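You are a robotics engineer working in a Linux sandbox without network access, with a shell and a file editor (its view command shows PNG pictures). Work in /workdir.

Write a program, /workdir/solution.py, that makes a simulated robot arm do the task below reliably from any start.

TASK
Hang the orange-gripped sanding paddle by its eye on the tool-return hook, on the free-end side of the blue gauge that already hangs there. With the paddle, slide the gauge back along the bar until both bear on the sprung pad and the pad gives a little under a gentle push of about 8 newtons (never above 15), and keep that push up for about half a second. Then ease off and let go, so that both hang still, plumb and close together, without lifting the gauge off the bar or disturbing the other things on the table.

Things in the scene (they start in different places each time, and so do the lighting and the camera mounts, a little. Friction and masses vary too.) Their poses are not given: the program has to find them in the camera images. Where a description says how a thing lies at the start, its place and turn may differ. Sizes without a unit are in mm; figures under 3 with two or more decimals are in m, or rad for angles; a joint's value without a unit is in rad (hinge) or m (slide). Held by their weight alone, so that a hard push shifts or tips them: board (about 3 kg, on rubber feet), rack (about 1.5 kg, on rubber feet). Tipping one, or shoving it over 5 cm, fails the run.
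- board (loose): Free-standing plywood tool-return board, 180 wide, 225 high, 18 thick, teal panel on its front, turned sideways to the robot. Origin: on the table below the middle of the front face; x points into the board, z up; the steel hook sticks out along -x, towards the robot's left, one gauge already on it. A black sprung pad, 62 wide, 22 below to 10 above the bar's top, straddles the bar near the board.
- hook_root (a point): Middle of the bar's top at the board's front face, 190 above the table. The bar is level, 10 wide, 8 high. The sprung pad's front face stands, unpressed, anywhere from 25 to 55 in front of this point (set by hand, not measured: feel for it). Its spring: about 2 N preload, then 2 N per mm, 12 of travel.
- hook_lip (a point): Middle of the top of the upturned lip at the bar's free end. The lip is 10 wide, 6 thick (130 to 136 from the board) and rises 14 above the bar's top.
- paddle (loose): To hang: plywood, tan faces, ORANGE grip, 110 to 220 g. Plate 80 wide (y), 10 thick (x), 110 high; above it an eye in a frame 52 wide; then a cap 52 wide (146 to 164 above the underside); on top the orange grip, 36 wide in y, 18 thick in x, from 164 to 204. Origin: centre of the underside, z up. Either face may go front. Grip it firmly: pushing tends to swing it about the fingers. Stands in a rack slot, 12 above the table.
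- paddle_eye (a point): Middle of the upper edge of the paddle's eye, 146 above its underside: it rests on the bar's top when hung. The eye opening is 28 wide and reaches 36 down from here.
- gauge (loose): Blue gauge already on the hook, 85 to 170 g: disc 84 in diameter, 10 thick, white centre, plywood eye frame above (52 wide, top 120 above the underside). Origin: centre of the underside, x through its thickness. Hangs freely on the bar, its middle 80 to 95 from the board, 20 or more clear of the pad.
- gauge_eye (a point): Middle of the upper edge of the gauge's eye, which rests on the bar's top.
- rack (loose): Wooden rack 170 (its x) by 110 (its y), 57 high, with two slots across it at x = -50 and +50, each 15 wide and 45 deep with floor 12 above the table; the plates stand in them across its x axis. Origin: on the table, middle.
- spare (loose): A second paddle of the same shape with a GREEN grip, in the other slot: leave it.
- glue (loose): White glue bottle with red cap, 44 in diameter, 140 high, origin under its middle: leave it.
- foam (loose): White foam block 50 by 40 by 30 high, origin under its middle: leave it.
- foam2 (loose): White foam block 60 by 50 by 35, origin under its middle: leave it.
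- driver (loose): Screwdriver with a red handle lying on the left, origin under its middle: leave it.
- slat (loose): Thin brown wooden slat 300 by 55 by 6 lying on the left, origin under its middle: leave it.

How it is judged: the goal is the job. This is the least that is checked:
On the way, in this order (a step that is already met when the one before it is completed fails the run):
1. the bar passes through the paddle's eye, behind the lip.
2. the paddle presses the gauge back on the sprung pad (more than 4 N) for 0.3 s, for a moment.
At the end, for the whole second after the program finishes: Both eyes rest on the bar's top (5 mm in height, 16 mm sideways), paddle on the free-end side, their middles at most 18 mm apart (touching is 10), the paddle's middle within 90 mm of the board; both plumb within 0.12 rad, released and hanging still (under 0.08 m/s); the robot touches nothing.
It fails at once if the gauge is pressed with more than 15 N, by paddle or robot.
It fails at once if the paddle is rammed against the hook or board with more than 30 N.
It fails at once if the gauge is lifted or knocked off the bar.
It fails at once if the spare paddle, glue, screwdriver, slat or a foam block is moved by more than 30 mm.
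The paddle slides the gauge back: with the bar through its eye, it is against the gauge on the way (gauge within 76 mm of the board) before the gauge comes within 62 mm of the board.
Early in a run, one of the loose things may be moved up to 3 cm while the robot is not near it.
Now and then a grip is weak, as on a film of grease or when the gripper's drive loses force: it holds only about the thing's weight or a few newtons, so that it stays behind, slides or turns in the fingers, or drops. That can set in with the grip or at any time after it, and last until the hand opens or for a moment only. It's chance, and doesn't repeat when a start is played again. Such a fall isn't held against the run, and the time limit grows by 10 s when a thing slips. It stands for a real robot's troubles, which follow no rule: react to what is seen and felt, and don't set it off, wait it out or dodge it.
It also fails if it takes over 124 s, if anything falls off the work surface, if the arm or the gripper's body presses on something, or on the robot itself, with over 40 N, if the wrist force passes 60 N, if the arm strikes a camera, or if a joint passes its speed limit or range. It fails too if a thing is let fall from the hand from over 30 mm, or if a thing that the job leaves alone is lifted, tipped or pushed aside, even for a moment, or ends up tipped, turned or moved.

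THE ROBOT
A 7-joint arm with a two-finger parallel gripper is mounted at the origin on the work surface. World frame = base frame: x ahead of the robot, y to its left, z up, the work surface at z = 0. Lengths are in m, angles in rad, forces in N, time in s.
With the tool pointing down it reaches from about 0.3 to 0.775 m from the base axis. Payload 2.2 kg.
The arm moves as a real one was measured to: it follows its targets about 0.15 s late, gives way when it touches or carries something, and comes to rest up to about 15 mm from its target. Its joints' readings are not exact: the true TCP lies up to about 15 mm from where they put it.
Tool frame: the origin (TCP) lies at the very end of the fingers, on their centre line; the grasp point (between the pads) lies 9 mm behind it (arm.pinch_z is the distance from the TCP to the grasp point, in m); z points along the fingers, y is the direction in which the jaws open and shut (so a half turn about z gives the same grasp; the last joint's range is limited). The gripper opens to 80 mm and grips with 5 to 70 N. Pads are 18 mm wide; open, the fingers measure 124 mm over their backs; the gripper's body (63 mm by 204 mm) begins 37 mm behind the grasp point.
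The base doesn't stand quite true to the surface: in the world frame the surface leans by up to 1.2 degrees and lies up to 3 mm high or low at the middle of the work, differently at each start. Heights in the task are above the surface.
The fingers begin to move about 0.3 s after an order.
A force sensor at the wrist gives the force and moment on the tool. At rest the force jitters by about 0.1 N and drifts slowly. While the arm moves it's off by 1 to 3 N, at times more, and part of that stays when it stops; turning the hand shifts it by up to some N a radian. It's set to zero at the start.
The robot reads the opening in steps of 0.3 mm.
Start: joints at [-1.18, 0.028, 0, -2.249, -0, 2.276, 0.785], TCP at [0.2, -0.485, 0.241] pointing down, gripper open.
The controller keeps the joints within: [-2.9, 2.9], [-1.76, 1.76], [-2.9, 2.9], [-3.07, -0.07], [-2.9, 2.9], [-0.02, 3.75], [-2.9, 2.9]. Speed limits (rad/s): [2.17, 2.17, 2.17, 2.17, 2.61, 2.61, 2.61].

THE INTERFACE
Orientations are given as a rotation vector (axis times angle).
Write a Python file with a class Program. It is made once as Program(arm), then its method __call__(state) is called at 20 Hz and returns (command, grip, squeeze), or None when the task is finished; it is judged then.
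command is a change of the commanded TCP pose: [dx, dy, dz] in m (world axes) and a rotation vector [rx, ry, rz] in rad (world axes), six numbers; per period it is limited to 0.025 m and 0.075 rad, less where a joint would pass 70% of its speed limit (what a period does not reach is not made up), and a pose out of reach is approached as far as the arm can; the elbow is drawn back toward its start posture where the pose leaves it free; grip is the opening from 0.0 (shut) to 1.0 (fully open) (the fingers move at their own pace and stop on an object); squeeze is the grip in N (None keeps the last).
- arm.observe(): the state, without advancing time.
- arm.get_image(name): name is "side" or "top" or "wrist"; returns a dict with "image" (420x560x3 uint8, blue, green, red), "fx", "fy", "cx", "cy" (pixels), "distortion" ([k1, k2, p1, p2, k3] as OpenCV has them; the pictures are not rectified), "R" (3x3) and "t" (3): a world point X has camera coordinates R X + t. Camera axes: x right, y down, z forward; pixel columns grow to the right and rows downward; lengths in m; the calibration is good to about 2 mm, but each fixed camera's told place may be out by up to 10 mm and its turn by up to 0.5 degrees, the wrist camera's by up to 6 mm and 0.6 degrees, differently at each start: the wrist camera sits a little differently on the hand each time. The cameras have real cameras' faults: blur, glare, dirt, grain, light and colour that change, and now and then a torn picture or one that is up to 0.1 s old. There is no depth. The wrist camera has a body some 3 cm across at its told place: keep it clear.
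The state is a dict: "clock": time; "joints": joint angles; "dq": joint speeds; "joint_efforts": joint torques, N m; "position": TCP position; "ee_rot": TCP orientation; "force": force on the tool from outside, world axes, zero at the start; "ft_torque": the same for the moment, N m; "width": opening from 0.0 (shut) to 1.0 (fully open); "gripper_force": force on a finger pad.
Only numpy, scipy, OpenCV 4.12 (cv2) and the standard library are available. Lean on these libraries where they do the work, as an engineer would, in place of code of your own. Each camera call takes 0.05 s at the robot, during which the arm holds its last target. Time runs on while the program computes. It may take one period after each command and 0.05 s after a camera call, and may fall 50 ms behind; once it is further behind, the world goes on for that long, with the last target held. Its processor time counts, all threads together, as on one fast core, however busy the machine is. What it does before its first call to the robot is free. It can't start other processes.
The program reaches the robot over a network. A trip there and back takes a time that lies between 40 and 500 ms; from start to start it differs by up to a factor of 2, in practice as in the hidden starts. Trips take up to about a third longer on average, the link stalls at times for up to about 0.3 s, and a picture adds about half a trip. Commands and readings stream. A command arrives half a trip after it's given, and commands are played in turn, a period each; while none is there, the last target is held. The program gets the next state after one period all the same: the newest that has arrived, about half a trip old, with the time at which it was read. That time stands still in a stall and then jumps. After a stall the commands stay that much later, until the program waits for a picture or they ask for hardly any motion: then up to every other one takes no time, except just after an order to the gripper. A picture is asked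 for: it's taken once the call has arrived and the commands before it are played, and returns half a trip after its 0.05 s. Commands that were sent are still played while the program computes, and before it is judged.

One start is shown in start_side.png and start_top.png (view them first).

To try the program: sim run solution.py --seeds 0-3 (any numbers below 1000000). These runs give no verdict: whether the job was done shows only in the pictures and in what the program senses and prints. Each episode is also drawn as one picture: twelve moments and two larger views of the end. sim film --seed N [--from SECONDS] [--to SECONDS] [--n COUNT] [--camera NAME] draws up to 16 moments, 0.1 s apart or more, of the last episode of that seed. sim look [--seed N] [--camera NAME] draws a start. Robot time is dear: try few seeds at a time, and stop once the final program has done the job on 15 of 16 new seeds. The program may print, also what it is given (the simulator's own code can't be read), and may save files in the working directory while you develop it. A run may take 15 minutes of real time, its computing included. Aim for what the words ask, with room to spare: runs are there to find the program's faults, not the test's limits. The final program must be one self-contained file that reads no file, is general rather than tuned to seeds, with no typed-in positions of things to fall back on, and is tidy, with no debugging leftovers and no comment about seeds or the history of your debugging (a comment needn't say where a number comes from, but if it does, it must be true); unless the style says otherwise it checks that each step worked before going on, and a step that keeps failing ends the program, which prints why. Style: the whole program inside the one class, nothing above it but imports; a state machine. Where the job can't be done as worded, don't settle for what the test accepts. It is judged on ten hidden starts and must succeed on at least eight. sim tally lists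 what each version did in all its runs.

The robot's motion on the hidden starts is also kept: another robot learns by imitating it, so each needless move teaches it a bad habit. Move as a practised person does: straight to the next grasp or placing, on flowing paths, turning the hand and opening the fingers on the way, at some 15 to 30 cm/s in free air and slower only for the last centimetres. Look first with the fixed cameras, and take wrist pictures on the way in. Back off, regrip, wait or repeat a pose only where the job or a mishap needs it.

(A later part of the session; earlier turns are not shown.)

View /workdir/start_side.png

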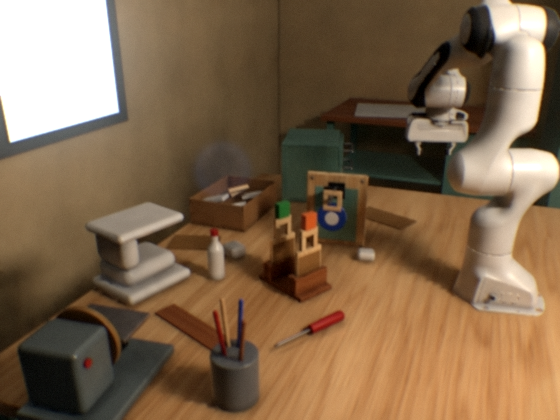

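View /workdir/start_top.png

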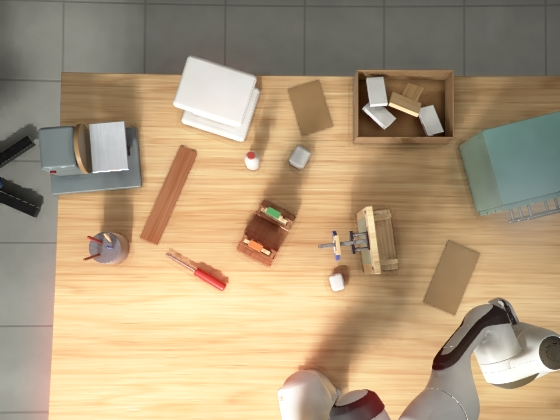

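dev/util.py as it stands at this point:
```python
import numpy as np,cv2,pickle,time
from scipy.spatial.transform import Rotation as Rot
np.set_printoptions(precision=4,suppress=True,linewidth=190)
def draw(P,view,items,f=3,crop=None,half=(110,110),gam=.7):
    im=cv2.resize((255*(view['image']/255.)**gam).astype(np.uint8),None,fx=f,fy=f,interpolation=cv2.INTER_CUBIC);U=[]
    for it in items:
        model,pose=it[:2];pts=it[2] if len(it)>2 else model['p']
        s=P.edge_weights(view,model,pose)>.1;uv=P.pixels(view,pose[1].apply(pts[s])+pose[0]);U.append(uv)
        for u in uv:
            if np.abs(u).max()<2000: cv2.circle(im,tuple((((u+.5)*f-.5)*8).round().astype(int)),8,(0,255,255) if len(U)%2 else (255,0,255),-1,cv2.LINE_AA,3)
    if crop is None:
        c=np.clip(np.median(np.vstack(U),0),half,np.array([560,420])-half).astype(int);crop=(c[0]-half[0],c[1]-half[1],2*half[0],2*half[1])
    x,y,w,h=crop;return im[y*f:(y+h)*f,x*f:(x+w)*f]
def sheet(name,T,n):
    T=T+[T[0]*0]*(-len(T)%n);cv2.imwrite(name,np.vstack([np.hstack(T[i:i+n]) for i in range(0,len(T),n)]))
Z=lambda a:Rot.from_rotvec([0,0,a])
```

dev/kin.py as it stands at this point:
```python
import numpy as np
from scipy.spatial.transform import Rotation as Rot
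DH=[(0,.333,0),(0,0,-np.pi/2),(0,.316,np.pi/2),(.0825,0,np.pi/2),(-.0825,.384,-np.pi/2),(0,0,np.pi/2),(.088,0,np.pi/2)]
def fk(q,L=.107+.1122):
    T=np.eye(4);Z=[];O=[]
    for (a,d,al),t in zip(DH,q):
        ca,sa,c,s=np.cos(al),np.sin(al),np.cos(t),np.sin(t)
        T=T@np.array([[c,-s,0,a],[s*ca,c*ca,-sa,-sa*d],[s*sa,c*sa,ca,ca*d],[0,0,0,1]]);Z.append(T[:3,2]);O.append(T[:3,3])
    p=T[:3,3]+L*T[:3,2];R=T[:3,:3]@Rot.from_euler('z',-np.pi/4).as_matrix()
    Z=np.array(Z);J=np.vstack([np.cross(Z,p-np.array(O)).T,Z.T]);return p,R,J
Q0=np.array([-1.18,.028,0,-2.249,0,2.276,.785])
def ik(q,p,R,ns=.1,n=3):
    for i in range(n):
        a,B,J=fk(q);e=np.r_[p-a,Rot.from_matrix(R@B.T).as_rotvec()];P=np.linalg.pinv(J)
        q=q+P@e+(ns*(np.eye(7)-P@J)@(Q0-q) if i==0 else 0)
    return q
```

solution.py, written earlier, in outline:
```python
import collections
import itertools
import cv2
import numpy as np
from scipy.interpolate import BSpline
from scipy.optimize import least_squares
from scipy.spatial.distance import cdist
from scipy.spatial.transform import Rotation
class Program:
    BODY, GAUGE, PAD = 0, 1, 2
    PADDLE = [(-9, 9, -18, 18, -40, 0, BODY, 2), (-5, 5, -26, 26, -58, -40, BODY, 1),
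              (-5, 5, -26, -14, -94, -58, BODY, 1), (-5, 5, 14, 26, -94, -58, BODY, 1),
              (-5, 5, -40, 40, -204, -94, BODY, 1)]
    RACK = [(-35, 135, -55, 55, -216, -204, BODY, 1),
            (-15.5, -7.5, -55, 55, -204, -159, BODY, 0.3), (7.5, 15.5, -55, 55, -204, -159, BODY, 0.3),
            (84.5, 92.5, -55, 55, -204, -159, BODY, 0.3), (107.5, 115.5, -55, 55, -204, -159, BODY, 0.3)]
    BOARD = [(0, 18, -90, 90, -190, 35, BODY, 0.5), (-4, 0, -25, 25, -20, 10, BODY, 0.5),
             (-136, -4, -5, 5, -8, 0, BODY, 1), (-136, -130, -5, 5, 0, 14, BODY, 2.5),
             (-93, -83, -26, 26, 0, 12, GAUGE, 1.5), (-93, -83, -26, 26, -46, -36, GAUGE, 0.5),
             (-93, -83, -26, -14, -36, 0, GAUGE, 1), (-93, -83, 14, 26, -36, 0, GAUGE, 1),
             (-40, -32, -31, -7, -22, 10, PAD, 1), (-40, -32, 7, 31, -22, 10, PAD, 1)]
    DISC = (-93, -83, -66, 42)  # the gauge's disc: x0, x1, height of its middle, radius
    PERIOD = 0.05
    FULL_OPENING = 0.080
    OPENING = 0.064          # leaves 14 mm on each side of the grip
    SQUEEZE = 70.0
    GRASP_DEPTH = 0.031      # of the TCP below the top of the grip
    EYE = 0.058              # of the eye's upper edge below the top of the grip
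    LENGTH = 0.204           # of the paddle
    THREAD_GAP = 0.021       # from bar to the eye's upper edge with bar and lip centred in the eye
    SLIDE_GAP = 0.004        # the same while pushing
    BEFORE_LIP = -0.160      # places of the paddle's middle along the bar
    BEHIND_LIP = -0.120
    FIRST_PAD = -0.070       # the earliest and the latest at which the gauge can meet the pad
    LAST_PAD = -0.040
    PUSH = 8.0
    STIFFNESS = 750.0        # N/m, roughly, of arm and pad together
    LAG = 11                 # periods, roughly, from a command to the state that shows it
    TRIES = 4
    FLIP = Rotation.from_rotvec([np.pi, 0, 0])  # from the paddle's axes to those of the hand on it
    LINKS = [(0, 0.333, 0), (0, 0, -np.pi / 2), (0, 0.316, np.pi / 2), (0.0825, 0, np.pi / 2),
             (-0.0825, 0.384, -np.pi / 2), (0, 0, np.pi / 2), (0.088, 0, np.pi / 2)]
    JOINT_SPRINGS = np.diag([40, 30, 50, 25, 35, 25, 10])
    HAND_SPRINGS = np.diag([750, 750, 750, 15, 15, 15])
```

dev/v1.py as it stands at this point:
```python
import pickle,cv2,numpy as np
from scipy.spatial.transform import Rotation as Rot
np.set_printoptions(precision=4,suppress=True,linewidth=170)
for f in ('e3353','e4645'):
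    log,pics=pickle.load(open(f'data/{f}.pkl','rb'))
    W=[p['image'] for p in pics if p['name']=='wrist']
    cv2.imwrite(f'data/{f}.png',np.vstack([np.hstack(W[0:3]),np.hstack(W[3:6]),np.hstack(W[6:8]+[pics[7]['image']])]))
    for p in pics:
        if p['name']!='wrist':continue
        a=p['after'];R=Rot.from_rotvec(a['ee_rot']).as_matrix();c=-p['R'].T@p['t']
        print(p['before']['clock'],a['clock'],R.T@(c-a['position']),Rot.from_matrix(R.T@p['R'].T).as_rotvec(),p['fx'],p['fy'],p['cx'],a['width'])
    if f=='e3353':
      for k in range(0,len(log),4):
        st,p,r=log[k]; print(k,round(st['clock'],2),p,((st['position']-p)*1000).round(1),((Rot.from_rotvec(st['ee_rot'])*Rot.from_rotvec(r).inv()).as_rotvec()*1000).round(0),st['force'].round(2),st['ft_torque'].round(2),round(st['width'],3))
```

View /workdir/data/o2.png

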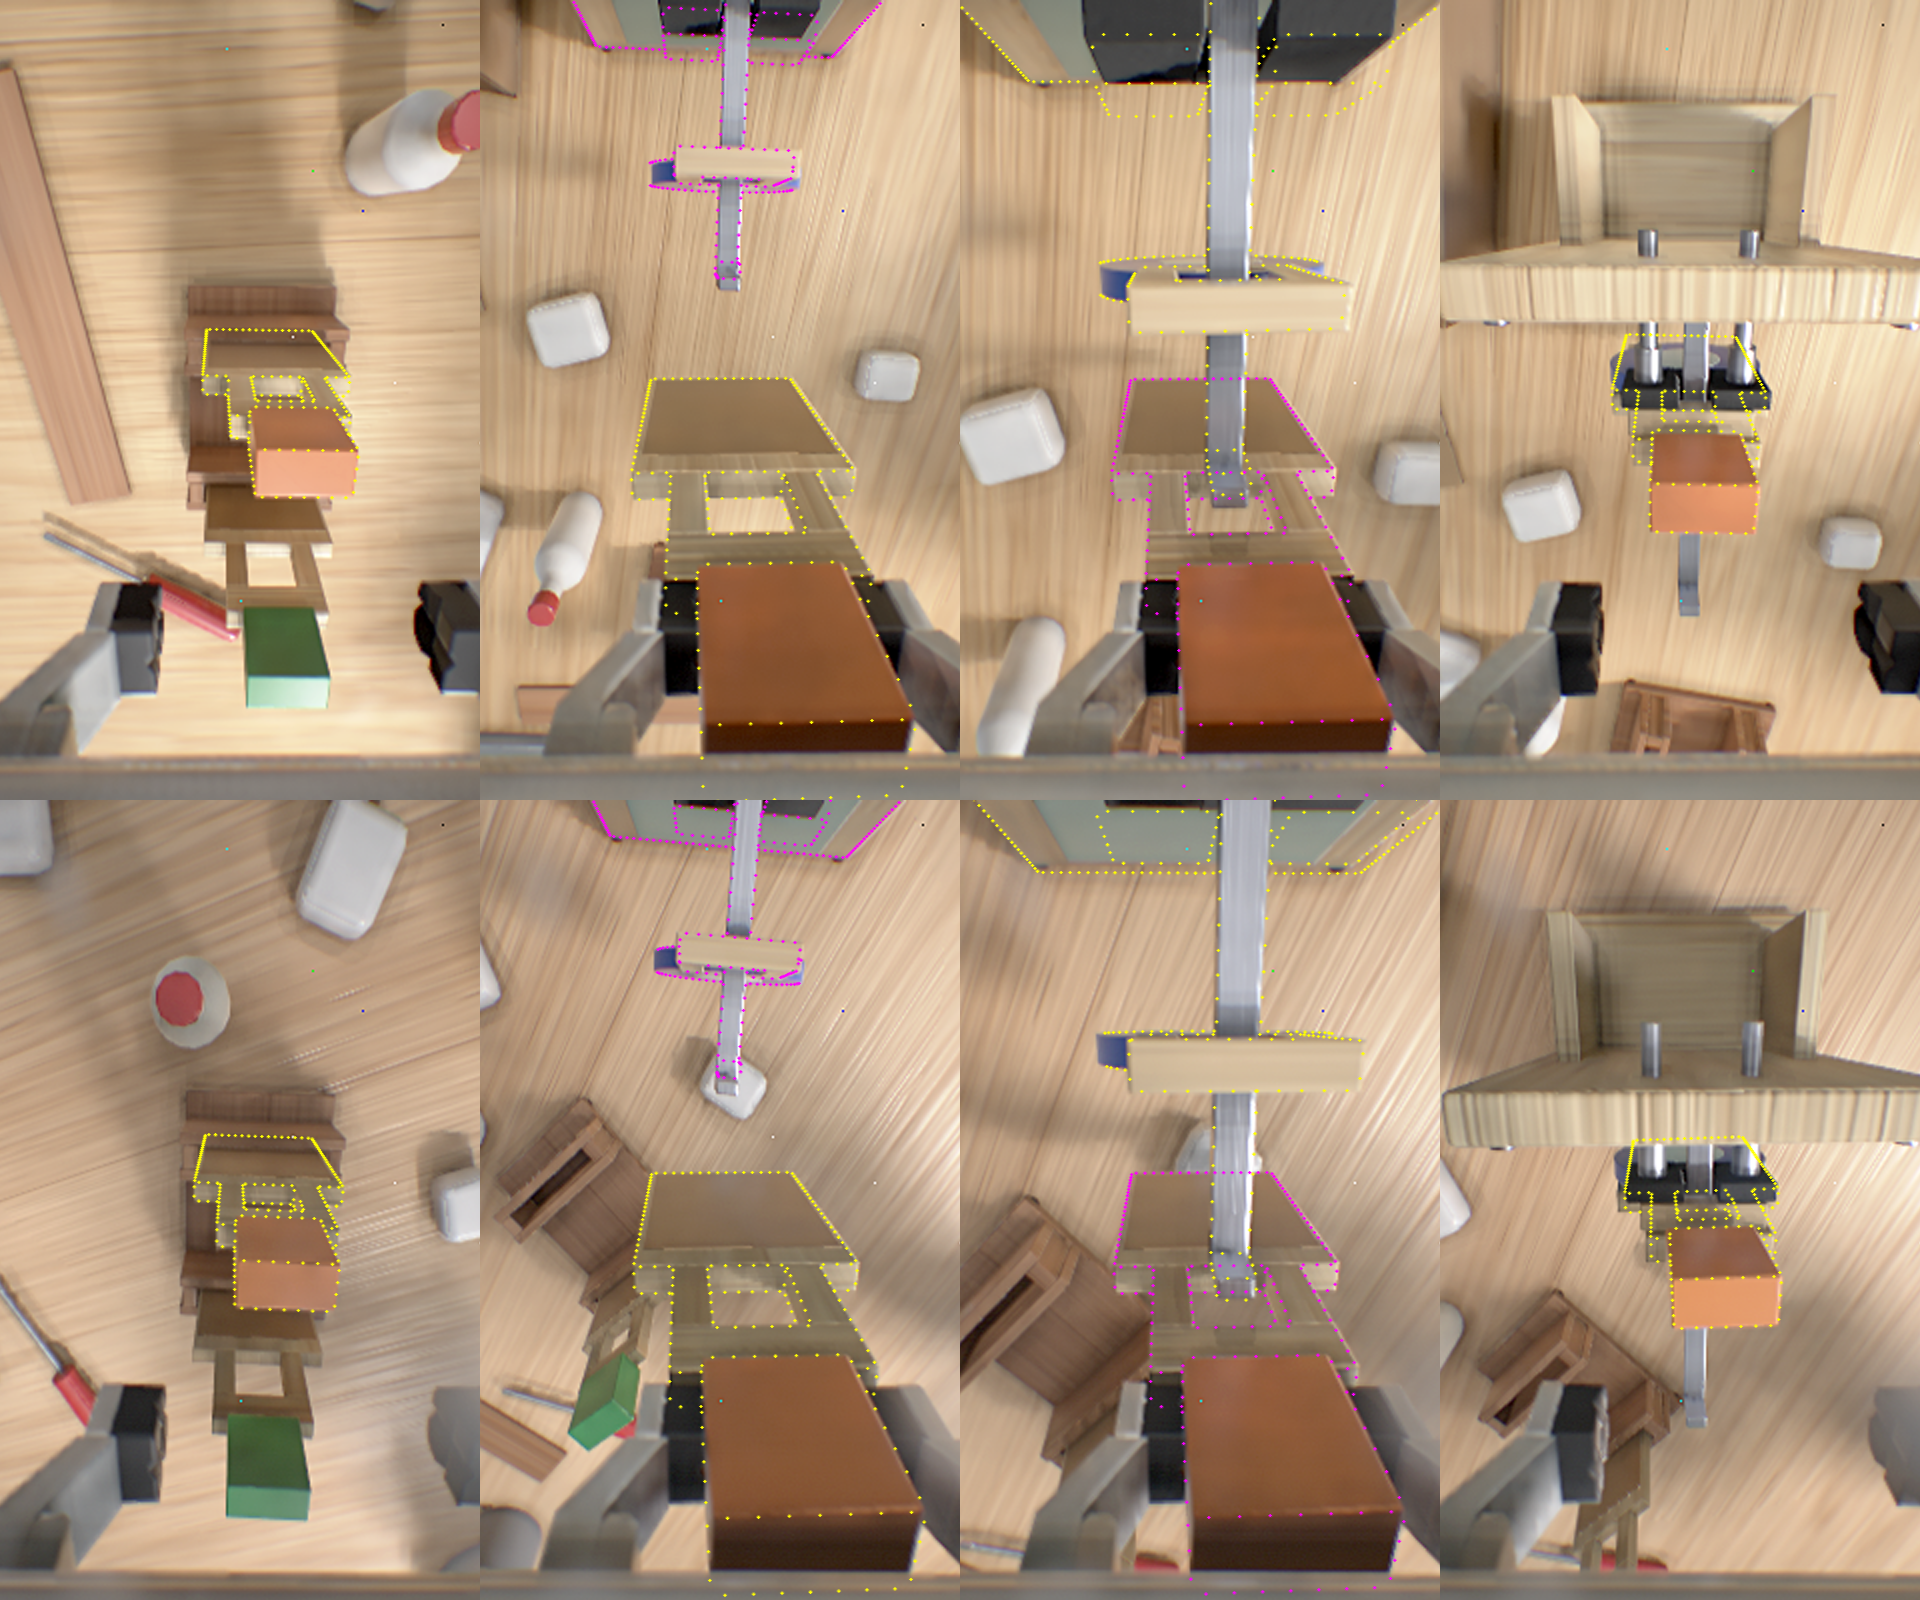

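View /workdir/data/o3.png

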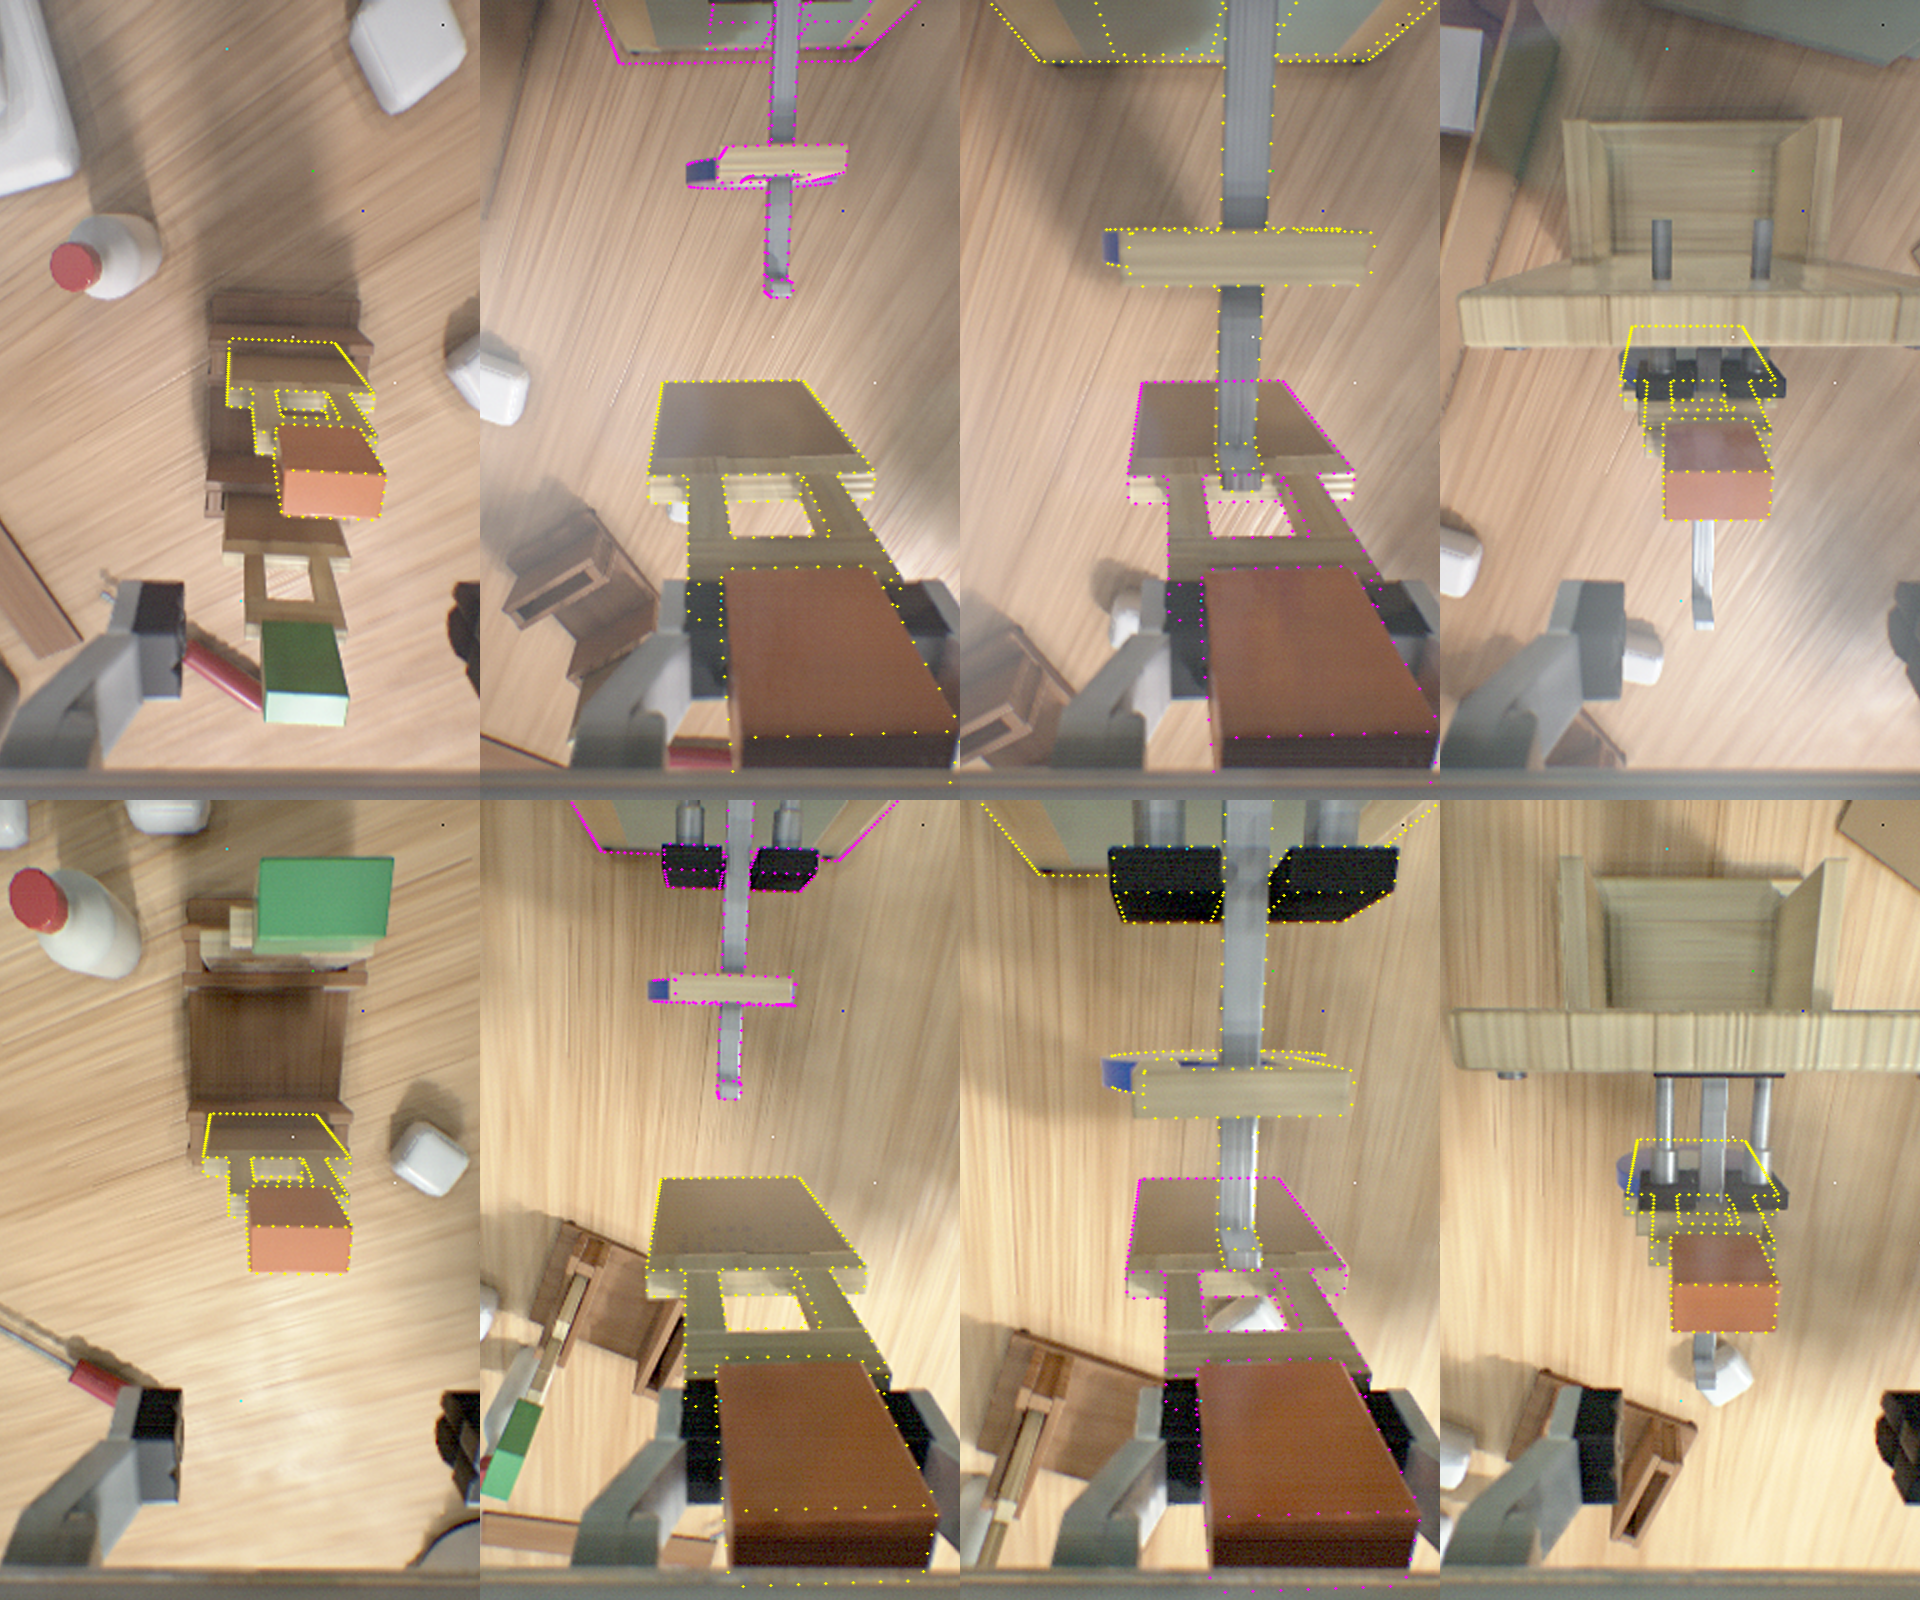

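```bash
cd /workdir; cat > dev/t5.py <<'E'
import sys;sys.path[:0]=['dev','.']
from util import *
from solution import Program
P=Program(None);rng=np.random.default_rng(0)
def job(a):
    r,i=a
    log,pics,ev=pickle.load(open(f'data/{r}.pkl','rb'));p=pics[i];v=dict(p['view'],maps={});v['image']=v['image'].astype(np.float32)
    fit=[f for f in p['fits'] if f[0]=='hook'][0][1];ref=[f for f in pics[3]['fits'] if f[0]=='hook'][0][1]
    out=[]
    for n in range(60):
        b=fit[1];ray=P.ray(v,b[0]+b[1].apply([-.09,0,0]));dx=rng.uniform(-.012,.012)
        st=(b[0]+b[1].apply([dx,0,0])+ray*rng.uniform(-.016,.012),b[1]);slid=np.array([fit[2][0]-dx,rng.uniform(-.015,.015)])
        m=P.slide_parts(P.board_model,zip((1,2),slid));g,pd=((m['part']==k)[:,None] for k in (1,2));arm=m['p']-[slid[0]-.088,0,0]
        J=[(g*[1,0,0],.003),(pd*[1,0,0],.003),(g*[0,1,0],.002),(g*np.cross([0,0,1],arm),.02)]
        f,po,val=P.refine(v,m,st,(.01,.01,.01,.015,.015,.03),J)
        out.append((f,*(ref[1][1].inv().apply(po[0]+po[1].apply([-.133,0,0])-ref[1][0])*1000+[133,0,0]),*((slid+val[:2])*1000),*po[1].as_euler('xyz')[:2]*1000))
    out=np.array(sorted(out,reverse=True));return r,p['state'],fit[0],out[[0,1,2,4,8,16]]
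import multiprocessing as mp
np.set_printoptions(precision=2)
for r,s,f,o in mp.Pool(4).map(job,[(r,i) for r in ('r7414','r8183','r8186','r8184','r8185') for i in (2,3)]):print(r,s,round(f,2));print(o)
E
OMP_NUM_THREADS=1 python3 dev/t5.py
cat > dev/fr2.py <<'E'
import sys;sys.path[:0]=['dev','.']
from util import *
from kin import fk
from solution import Program
from scipy.optimize import least_squares
class A: pinch_z=.0088
rows=[]
for r in sys.argv[1:]:
    log,pics,ev=pickle.load(open(f'data/{r}.pkl','rb'));P=Program(A);H=[]
    tc=[t for t,n in ev if n=='push'][0]+.8
    for k,l in enumerate(log):
        st=l['st'];P.now=st;P.held=l['eye'];prev=log[max(k-1,0)]['target']
        P.update_lead(P.difference(prev,l['target']));H.append((P.drag.copy(),P.moved(l['target'],l.get('lead',P.lead)+l['trim']),l['target']))
        if k<20 or st['clock']>tc or np.linalg.norm(st['force'][:2])>1.3 or (l['state']=='carry'):continue
        hand=P.hand();w=range(k-14,k-4);j=min(w,key=lambda j:np.linalg.norm(H[j][2][0]-hand[0]))
        v=(H[k-6][2][0]-H[k-12][2][0])/.3
        if np.linalg.norm(v)>.075:continue
        M=np.eye(6)
        if np.linalg.norm(v)>.002:u=v/np.linalg.norm(v);M[:3,:3]-=np.outer(u,u)
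        rows.append((fk(st['joints'])[2],H[j][0],l['eye'] is not None,P.difference(hand,H[j][1]),M))
print(len(rows));J,S,L,E,M=(np.array(a) for a in zip(*rows));W=np.array([1000]*3+[100]*3)
def pred(x):
    K=P.JOINT_SPRINGS+J.transpose(0,2,1)@np.diag([x[0]]*3+[x[1]]*3)@J
    return (J@np.linalg.solve(K,(x[2:9]*S+J[:,2]*(L*x[9]+x[10])[:,None])[...,None]))[...,0]
res=lambda x:(M@(pred(x)-E)[...,None])[...,0]*W
x0=np.r_[750,15,P.FRICTION,1.6,0];print(np.sqrt((res(x0)**2).mean(0)))
sc=np.r_[100,4,[.3]*7,.5,1]
x=least_squares(lambda x:np.r_[res(x).ravel()/4,(x-x0)/sc],x0,x_scale=sc).x;print(x,np.sqrt((res(x)**2).mean(0)))
E
python3 dev/fr2.py r8183 r8186 r8184 r8185
```

```text
r7414 sight_hook 0.79
[[  0.83   4.72  -0.22   5.58  -4.92  -5.86  19.57 -31.16]
 [  0.83   4.64  -0.29   5.09  -4.84  -5.67  20.29 -31.61]
 [  0.8    3.5   -1.42  -1.06  -3.76  -3.    20.66 -25.84]
 [  0.79   3.59  -1.42  -0.66  -3.85  -3.19  19.98 -26.16]
 [  0.76  -0.52  -0.14   6.72   0.4   -1.07  26.82 -39.13]
 [  0.71  -1.83  -1.07   0.84   1.57   1.87   2.41 -26.96]]
r7414 line_up 0.66
[[  0.71   3.39   1.28   8.42  -5.39  -6.13  10.99 -14.01]
 [  0.7   -2.05  -1.    -4.97  -2.29  11.27  34.19 -15.08]
 [  0.7    3.84   1.48   9.63  -5.59  -6.57   8.89  -9.71]
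 [  0.69   3.87   1.44   9.88  -5.58   5.16   2.93  -9.09]
 [  0.67  12.45   1.72  10.46 -14.13   7.73   7.37 -10.94]
 [  0.65  -2.46  -1.13  -5.81  -1.95   6.17  35.16 -17.86]]
r8183 sight_hook 0.67
[[  0.77   2.27  -2.68  -2.24   7.09  13.57 -20.51 -15.16]
 [  0.76   2.32  -2.69  -1.86   7.02  13.43 -16.53 -14.69]
 [  0.74   6.86  -3.2   -5.24   2.82  12.93 -11.27 -12.21]
 [  0.72  10.45  -3.54 -14.95   0.08  14.92 -20.18  -7.48]
 [  0.71   6.    -3.44 -11.96   4.26  15.04 -12.82  -9.26]
 [  0.66  11.55  -3.05  -4.43  -1.95  12.87 -33.48 -12.4 ]]
r8183 line_up 0.61
[[  0.69   3.55   0.81   4.86   3.43  14.92 -28.03  -7.5 ]
 [  0.64  -0.21  -0.09  -0.32   6.95  14.85 -51.91 -10.97]
 [  0.63   3.49   0.84   5.16   3.51   6.42 -28.16  -7.39]
 [  0.63   8.34  -1.38  -8.34  -1.68   8.11 -37.24  -1.17]
 [  0.61  -0.74  -0.29  -1.5    7.39   3.93 -50.96 -12.44]
 [  0.57   8.82   0.81   5.28  -1.82  10.94 -46.14  -5.89]]
r8186 sight_hook 0.68
[[  0.8    1.7   -3.51  -2.26   4.26  13.87 -12.01 -33.87]
 [  0.8    1.75  -3.51  -1.64   4.15  14.46  -7.73 -32.91]
 [  0.76   3.59  -3.61  -3.42   2.46   4.75 -14.36 -27.07]
 [  0.75   1.57  -3.68  -2.77   4.44   6.22  -5.99 -35.11]
 [  0.74   5.97  -4.67  -8.13   0.47  14.45   4.75 -21.77]
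 [  0.7   -0.03  -5.17 -11.77   6.78  13.32  26.24 -17.76]]
r8186 line_up 0.69
[[  0.72   0.28   0.06   0.49   3.19   8.69 -16.38 -26.97]
 [  0.72   0.37   0.08   0.64   3.11  13.87 -16.37 -26.46]
 [  0.7    0.1   -0.01   0.14   3.34  -1.28 -16.3  -28.04]
 [  0.7    4.44  -0.1    0.29  -1.23   8.98 -14.65  -8.78]
 [  0.67   0.24   0.49   3.47   3.58   2.14 -15.8  -23.88]
 [  0.63   2.09   0.58   3.66   1.72   6.33 -17.75 -25.5 ]]
r8184 sight_hook 0.67
[[  0.82  -0.03   0.07  -0.76   1.63   4.37  -6.81  -9.74]
 [  0.76   3.54   0.29   4.15  -2.34  -0.58   4.34  -9.72]
 [  0.75  10.44   0.18   1.72  -9.06  -6.82  -5.48 -10.64]
 [  0.75  10.37   0.14  -0.59  -8.8   -6.12  -2.53 -10.77]
 [  0.75  -7.2    0.2    3.32   8.47  10.42   1.21  -8.99]
 [  0.74  10.48   0.36   1.65  -9.08  14.39  -2.22 -10.7 ]]
r8184 line_up 0.57
[[  0.67  -0.81   1.03   5.25  -0.09   1.28  -4.6   -5.6 ]
 [  0.67  -2.04   0.65   3.3    0.98   3.02 -14.21  -4.01]
 [  0.66  -1.02   0.99   5.04   0.15   8.25  -8.83  -3.47]
 [  0.64  -0.21   0.1    1.42  -1.07   1.63  -0.93  -3.8 ]
 [  0.6   -2.56  -0.71  -4.21   0.51  -2.17  -2.26 -10.6 ]
 [  0.59  -1.34   0.89   4.5    0.4  -13.25  -8.47  -4.01]]
r8185 sight_hook 0.77
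[[  0.81   3.39  -2.1    0.55  -4.67 -12.71  -4.39 -34.4 ]
 [  0.81   3.45  -2.12   0.2   -4.72 -12.69  -4.   -34.42]
 [  0.8    3.55  -2.09   0.7   -4.85 -12.9   -4.45 -33.69]
 [  0.77   6.    -2.52  -2.38  -7.15 -14.51  -1.09 -26.8 ]
 [  0.74   0.87  -2.07   0.57  -2.15 -10.21 -11.33 -34.83]
 [  0.73   4.05  -1.84   4.13  -5.48  -6.3   -3.71 -27.55]]
r8185 line_up 0.66
[[  0.71   3.03   1.41   7.04  -5.87  -7.99  -7.05 -16.87]
 [  0.71   3.47   1.54   8.08  -6.19  14.27  -9.17 -14.95]
 [  0.7    3.44   1.53   8.01  -6.17   8.33  -8.72 -15.05]
 [  0.69   3.26   1.42   7.47  -6.05   9.98  -8.16 -16.32]
 [  0.67   0.97  -1.42  -7.21  -6.01  -2.15  -4.05 -30.17]
 [  0.65   2.04   1.02   5.04  -5.1    2.77  -8.79 -17.23]]
477
[2.2291 1.3738 1.9705 0.6863 0.8027 0.5853]
[670.2     10.5479  -0.0218   0.8478  -0.0991   0.8145   0.7209   0.9528   0.377    0.882    2.0986] [1.8959 1.0544 0.8655 0.7278 0.7985 0.6372]
```

```bash
cd /workdir; cat > dev/t6.py <<'E'
import sys;sys.path[:0]=['dev','.']
from util import *
from solution import Program
from scipy.optimize import least_squares
P=Program(None);rng=np.random.default_rng(0)
runs=('r7414','r8183','r8186','r8184','r8185')
for r in runs:
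    log,pics,ev=pickle.load(open(f'data/{r}.pkl','rb'))
    f=[f for f in pics[2]['fits'] if f[0]=='paddle'][0];st=pics[2]['st'];held=P.relative((st['position'],Rot.from_rotvec(st['ee_rot'])),f[1][1])
    L=[l for l in log if l['state']=='release'][3];st=L['st'];po=P.compose((st['position'],Rot.from_rotvec(st['ee_rot'])),held)
    print(r,'eye at contact',L['board'][1].inv().apply(po[0]+po[1].apply([0,0,-.058])-L['board'][0])*1000,st['force'])
def corr(v,m,pose):
    w=pose[1].apply(m['p'])+pose[0];uv=P.pixels(v,w);wt=P.edge_weights(v,m,pose)*((uv>6)&(uv<[554,378])).all(1);s=wt>.1;uv=uv[s]
    run=P.pixels(v,w[s]+m['step']*pose[1].apply(m['d'][s]))-uv;n=run[:,::-1]*[1,-1]/np.linalg.norm(run,axis=1,keepdims=True)
    sh,cl=P.nearest_edges(cv2.GaussianBlur(v['image'],(0,0),.7),uv,run,n,2)
    return (pose[1].apply(m['p'][s]))@v['R'].T,v['R']@pose[0]+v['t'],uv+sh[:,None]*n,n,cl*np.sqrt(wt[s])
C=[]
for r in runs:
    log,pics,ev=pickle.load(open(f'data/{r}.pkl','rb'))
    for i,m in ((1,P.head_model),(2,P.paddle_model)):
        v=dict(pics[i]['view'],maps={});v['image']=v['image'].astype(np.float32);C.append(corr(v,m,[f for f in pics[i]['fits'] if f[0]=='paddle'][0][1][1]))
for f,root,yaw in (('e3353',[.573,-.1755,.196],-1.23),('e4645',[.574,-.133,.197],-1.245)):
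    log,pics=pickle.load(open(f'data/{f}.pkl','rb'));W=[P.make_view(p) for p in pics if p['name']=='wrist']
    for v in W[6:8]:
        q,pose,sl=P.find_hook(v,(np.array(root),Z(yaw)),.0);C.append(corr(v,P.slide_parts(P.board_model,zip((1,2),sl)),pose))
f0,c0=v['f'],v['c']
def res(x,free):
    g=x[:5]*free;o=[]
    for i,(p,t,goal,n,w) in enumerate(C):
        y=x[5+6*i:11+6*i];c=Rot.from_rotvec(y[3:]).apply(p)+t+y[:3]*.1;xy=c[:,:2]/c[:,2:];xy=xy*(1+g[4]*(xy**2).sum(1,keepdims=True))
        o.append(w*((xy*f0*(1+g[:2])+c0+g[2:4]*250-goal)*n).sum(1))
    return np.r_[np.concatenate(o),x[:5]*.1]
for free in ([0,0,0,0,0],[1,1,0,0,0],[0,0,1,1,0],[0,0,0,0,1],[1,1,1,1,1]):
    r=least_squares(res,np.zeros(5+6*len(C)),args=(np.array(free),),loss='cauchy',f_scale=.3,max_nfev=25);print(free,round(r.cost,2),r.x[:5]*[1,1,250,250,1],'dz',r.x[7::6]*100)
E
OMP_NUM_THREADS=1 python3 dev/t6.py
```

```text
r7414 eye at contact [-58.3951   4.7064   6.0987] [-0.6089  0.7544  1.0318]
r8183 eye at contact [-43.0665  -0.332    1.7762] [-1.2597  0.6563  2.7374]
r8186 eye at contact [-41.1202   3.4589  -1.3017] [-0.262   0.2739  0.4877]
r8184 eye at contact [-54.8925   1.9202   2.4497] [-2.0718  1.5643  4.0801]
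r8185 eye at contact [-67.5188   2.2641   0.4391] [-1.3012  1.6955  3.2315]
[0, 0, 0, 0, 0] 82.3 [0. 0. 0. 0. 0.] dz [-0.7304 -0.5519 -0.6213 -0.0411 -0.8264 -0.2361 -0.3395  0.0764 -1.4631 -0.1857 -0.0572  0.1003 -0.0746 -0.0834]
[1, 1, 0, 0, 0] 81.71 [-0.0026  0.0032  0.      0.      0.    ] dz [-1.2181 -0.8349 -1.4189 -0.3001 -0.9687 -0.5168 -0.6264 -0.2423 -1.9373 -0.4926  0.348   0.7161  0.3686  0.5358]
[0, 0, 1, 1, 0] 82.08 [ 0.      0.     -1.1548 -0.4254 -0.    ] dz [-0.6304 -0.5472 -0.544  -0.0126 -0.7007 -0.195  -0.2422  0.0943 -1.3202 -0.1709 -0.0592  0.1986 -0.0756  0.0066]
[0, 0, 0, 0, 1] 82.05 [0.     0.     0.     0.     0.0062] dz [-0.6524 -0.3676 -0.5448  0.1617 -0.6528 -0.0074 -0.2349  0.2568 -1.3509 -0.0055  0.325   0.3366  0.269   0.1372]
[1, 1, 1, 1, 1] 81.18 [ 0.0028  0.0085 -0.868  -2.3608  0.0126] dz [-0.0613 -0.0382 -0.2534  0.4965  0.4495  0.3715  0.5907  0.5414 -0.7354  0.3081  1.8471  2.7392  1.8425  2.5514]
```

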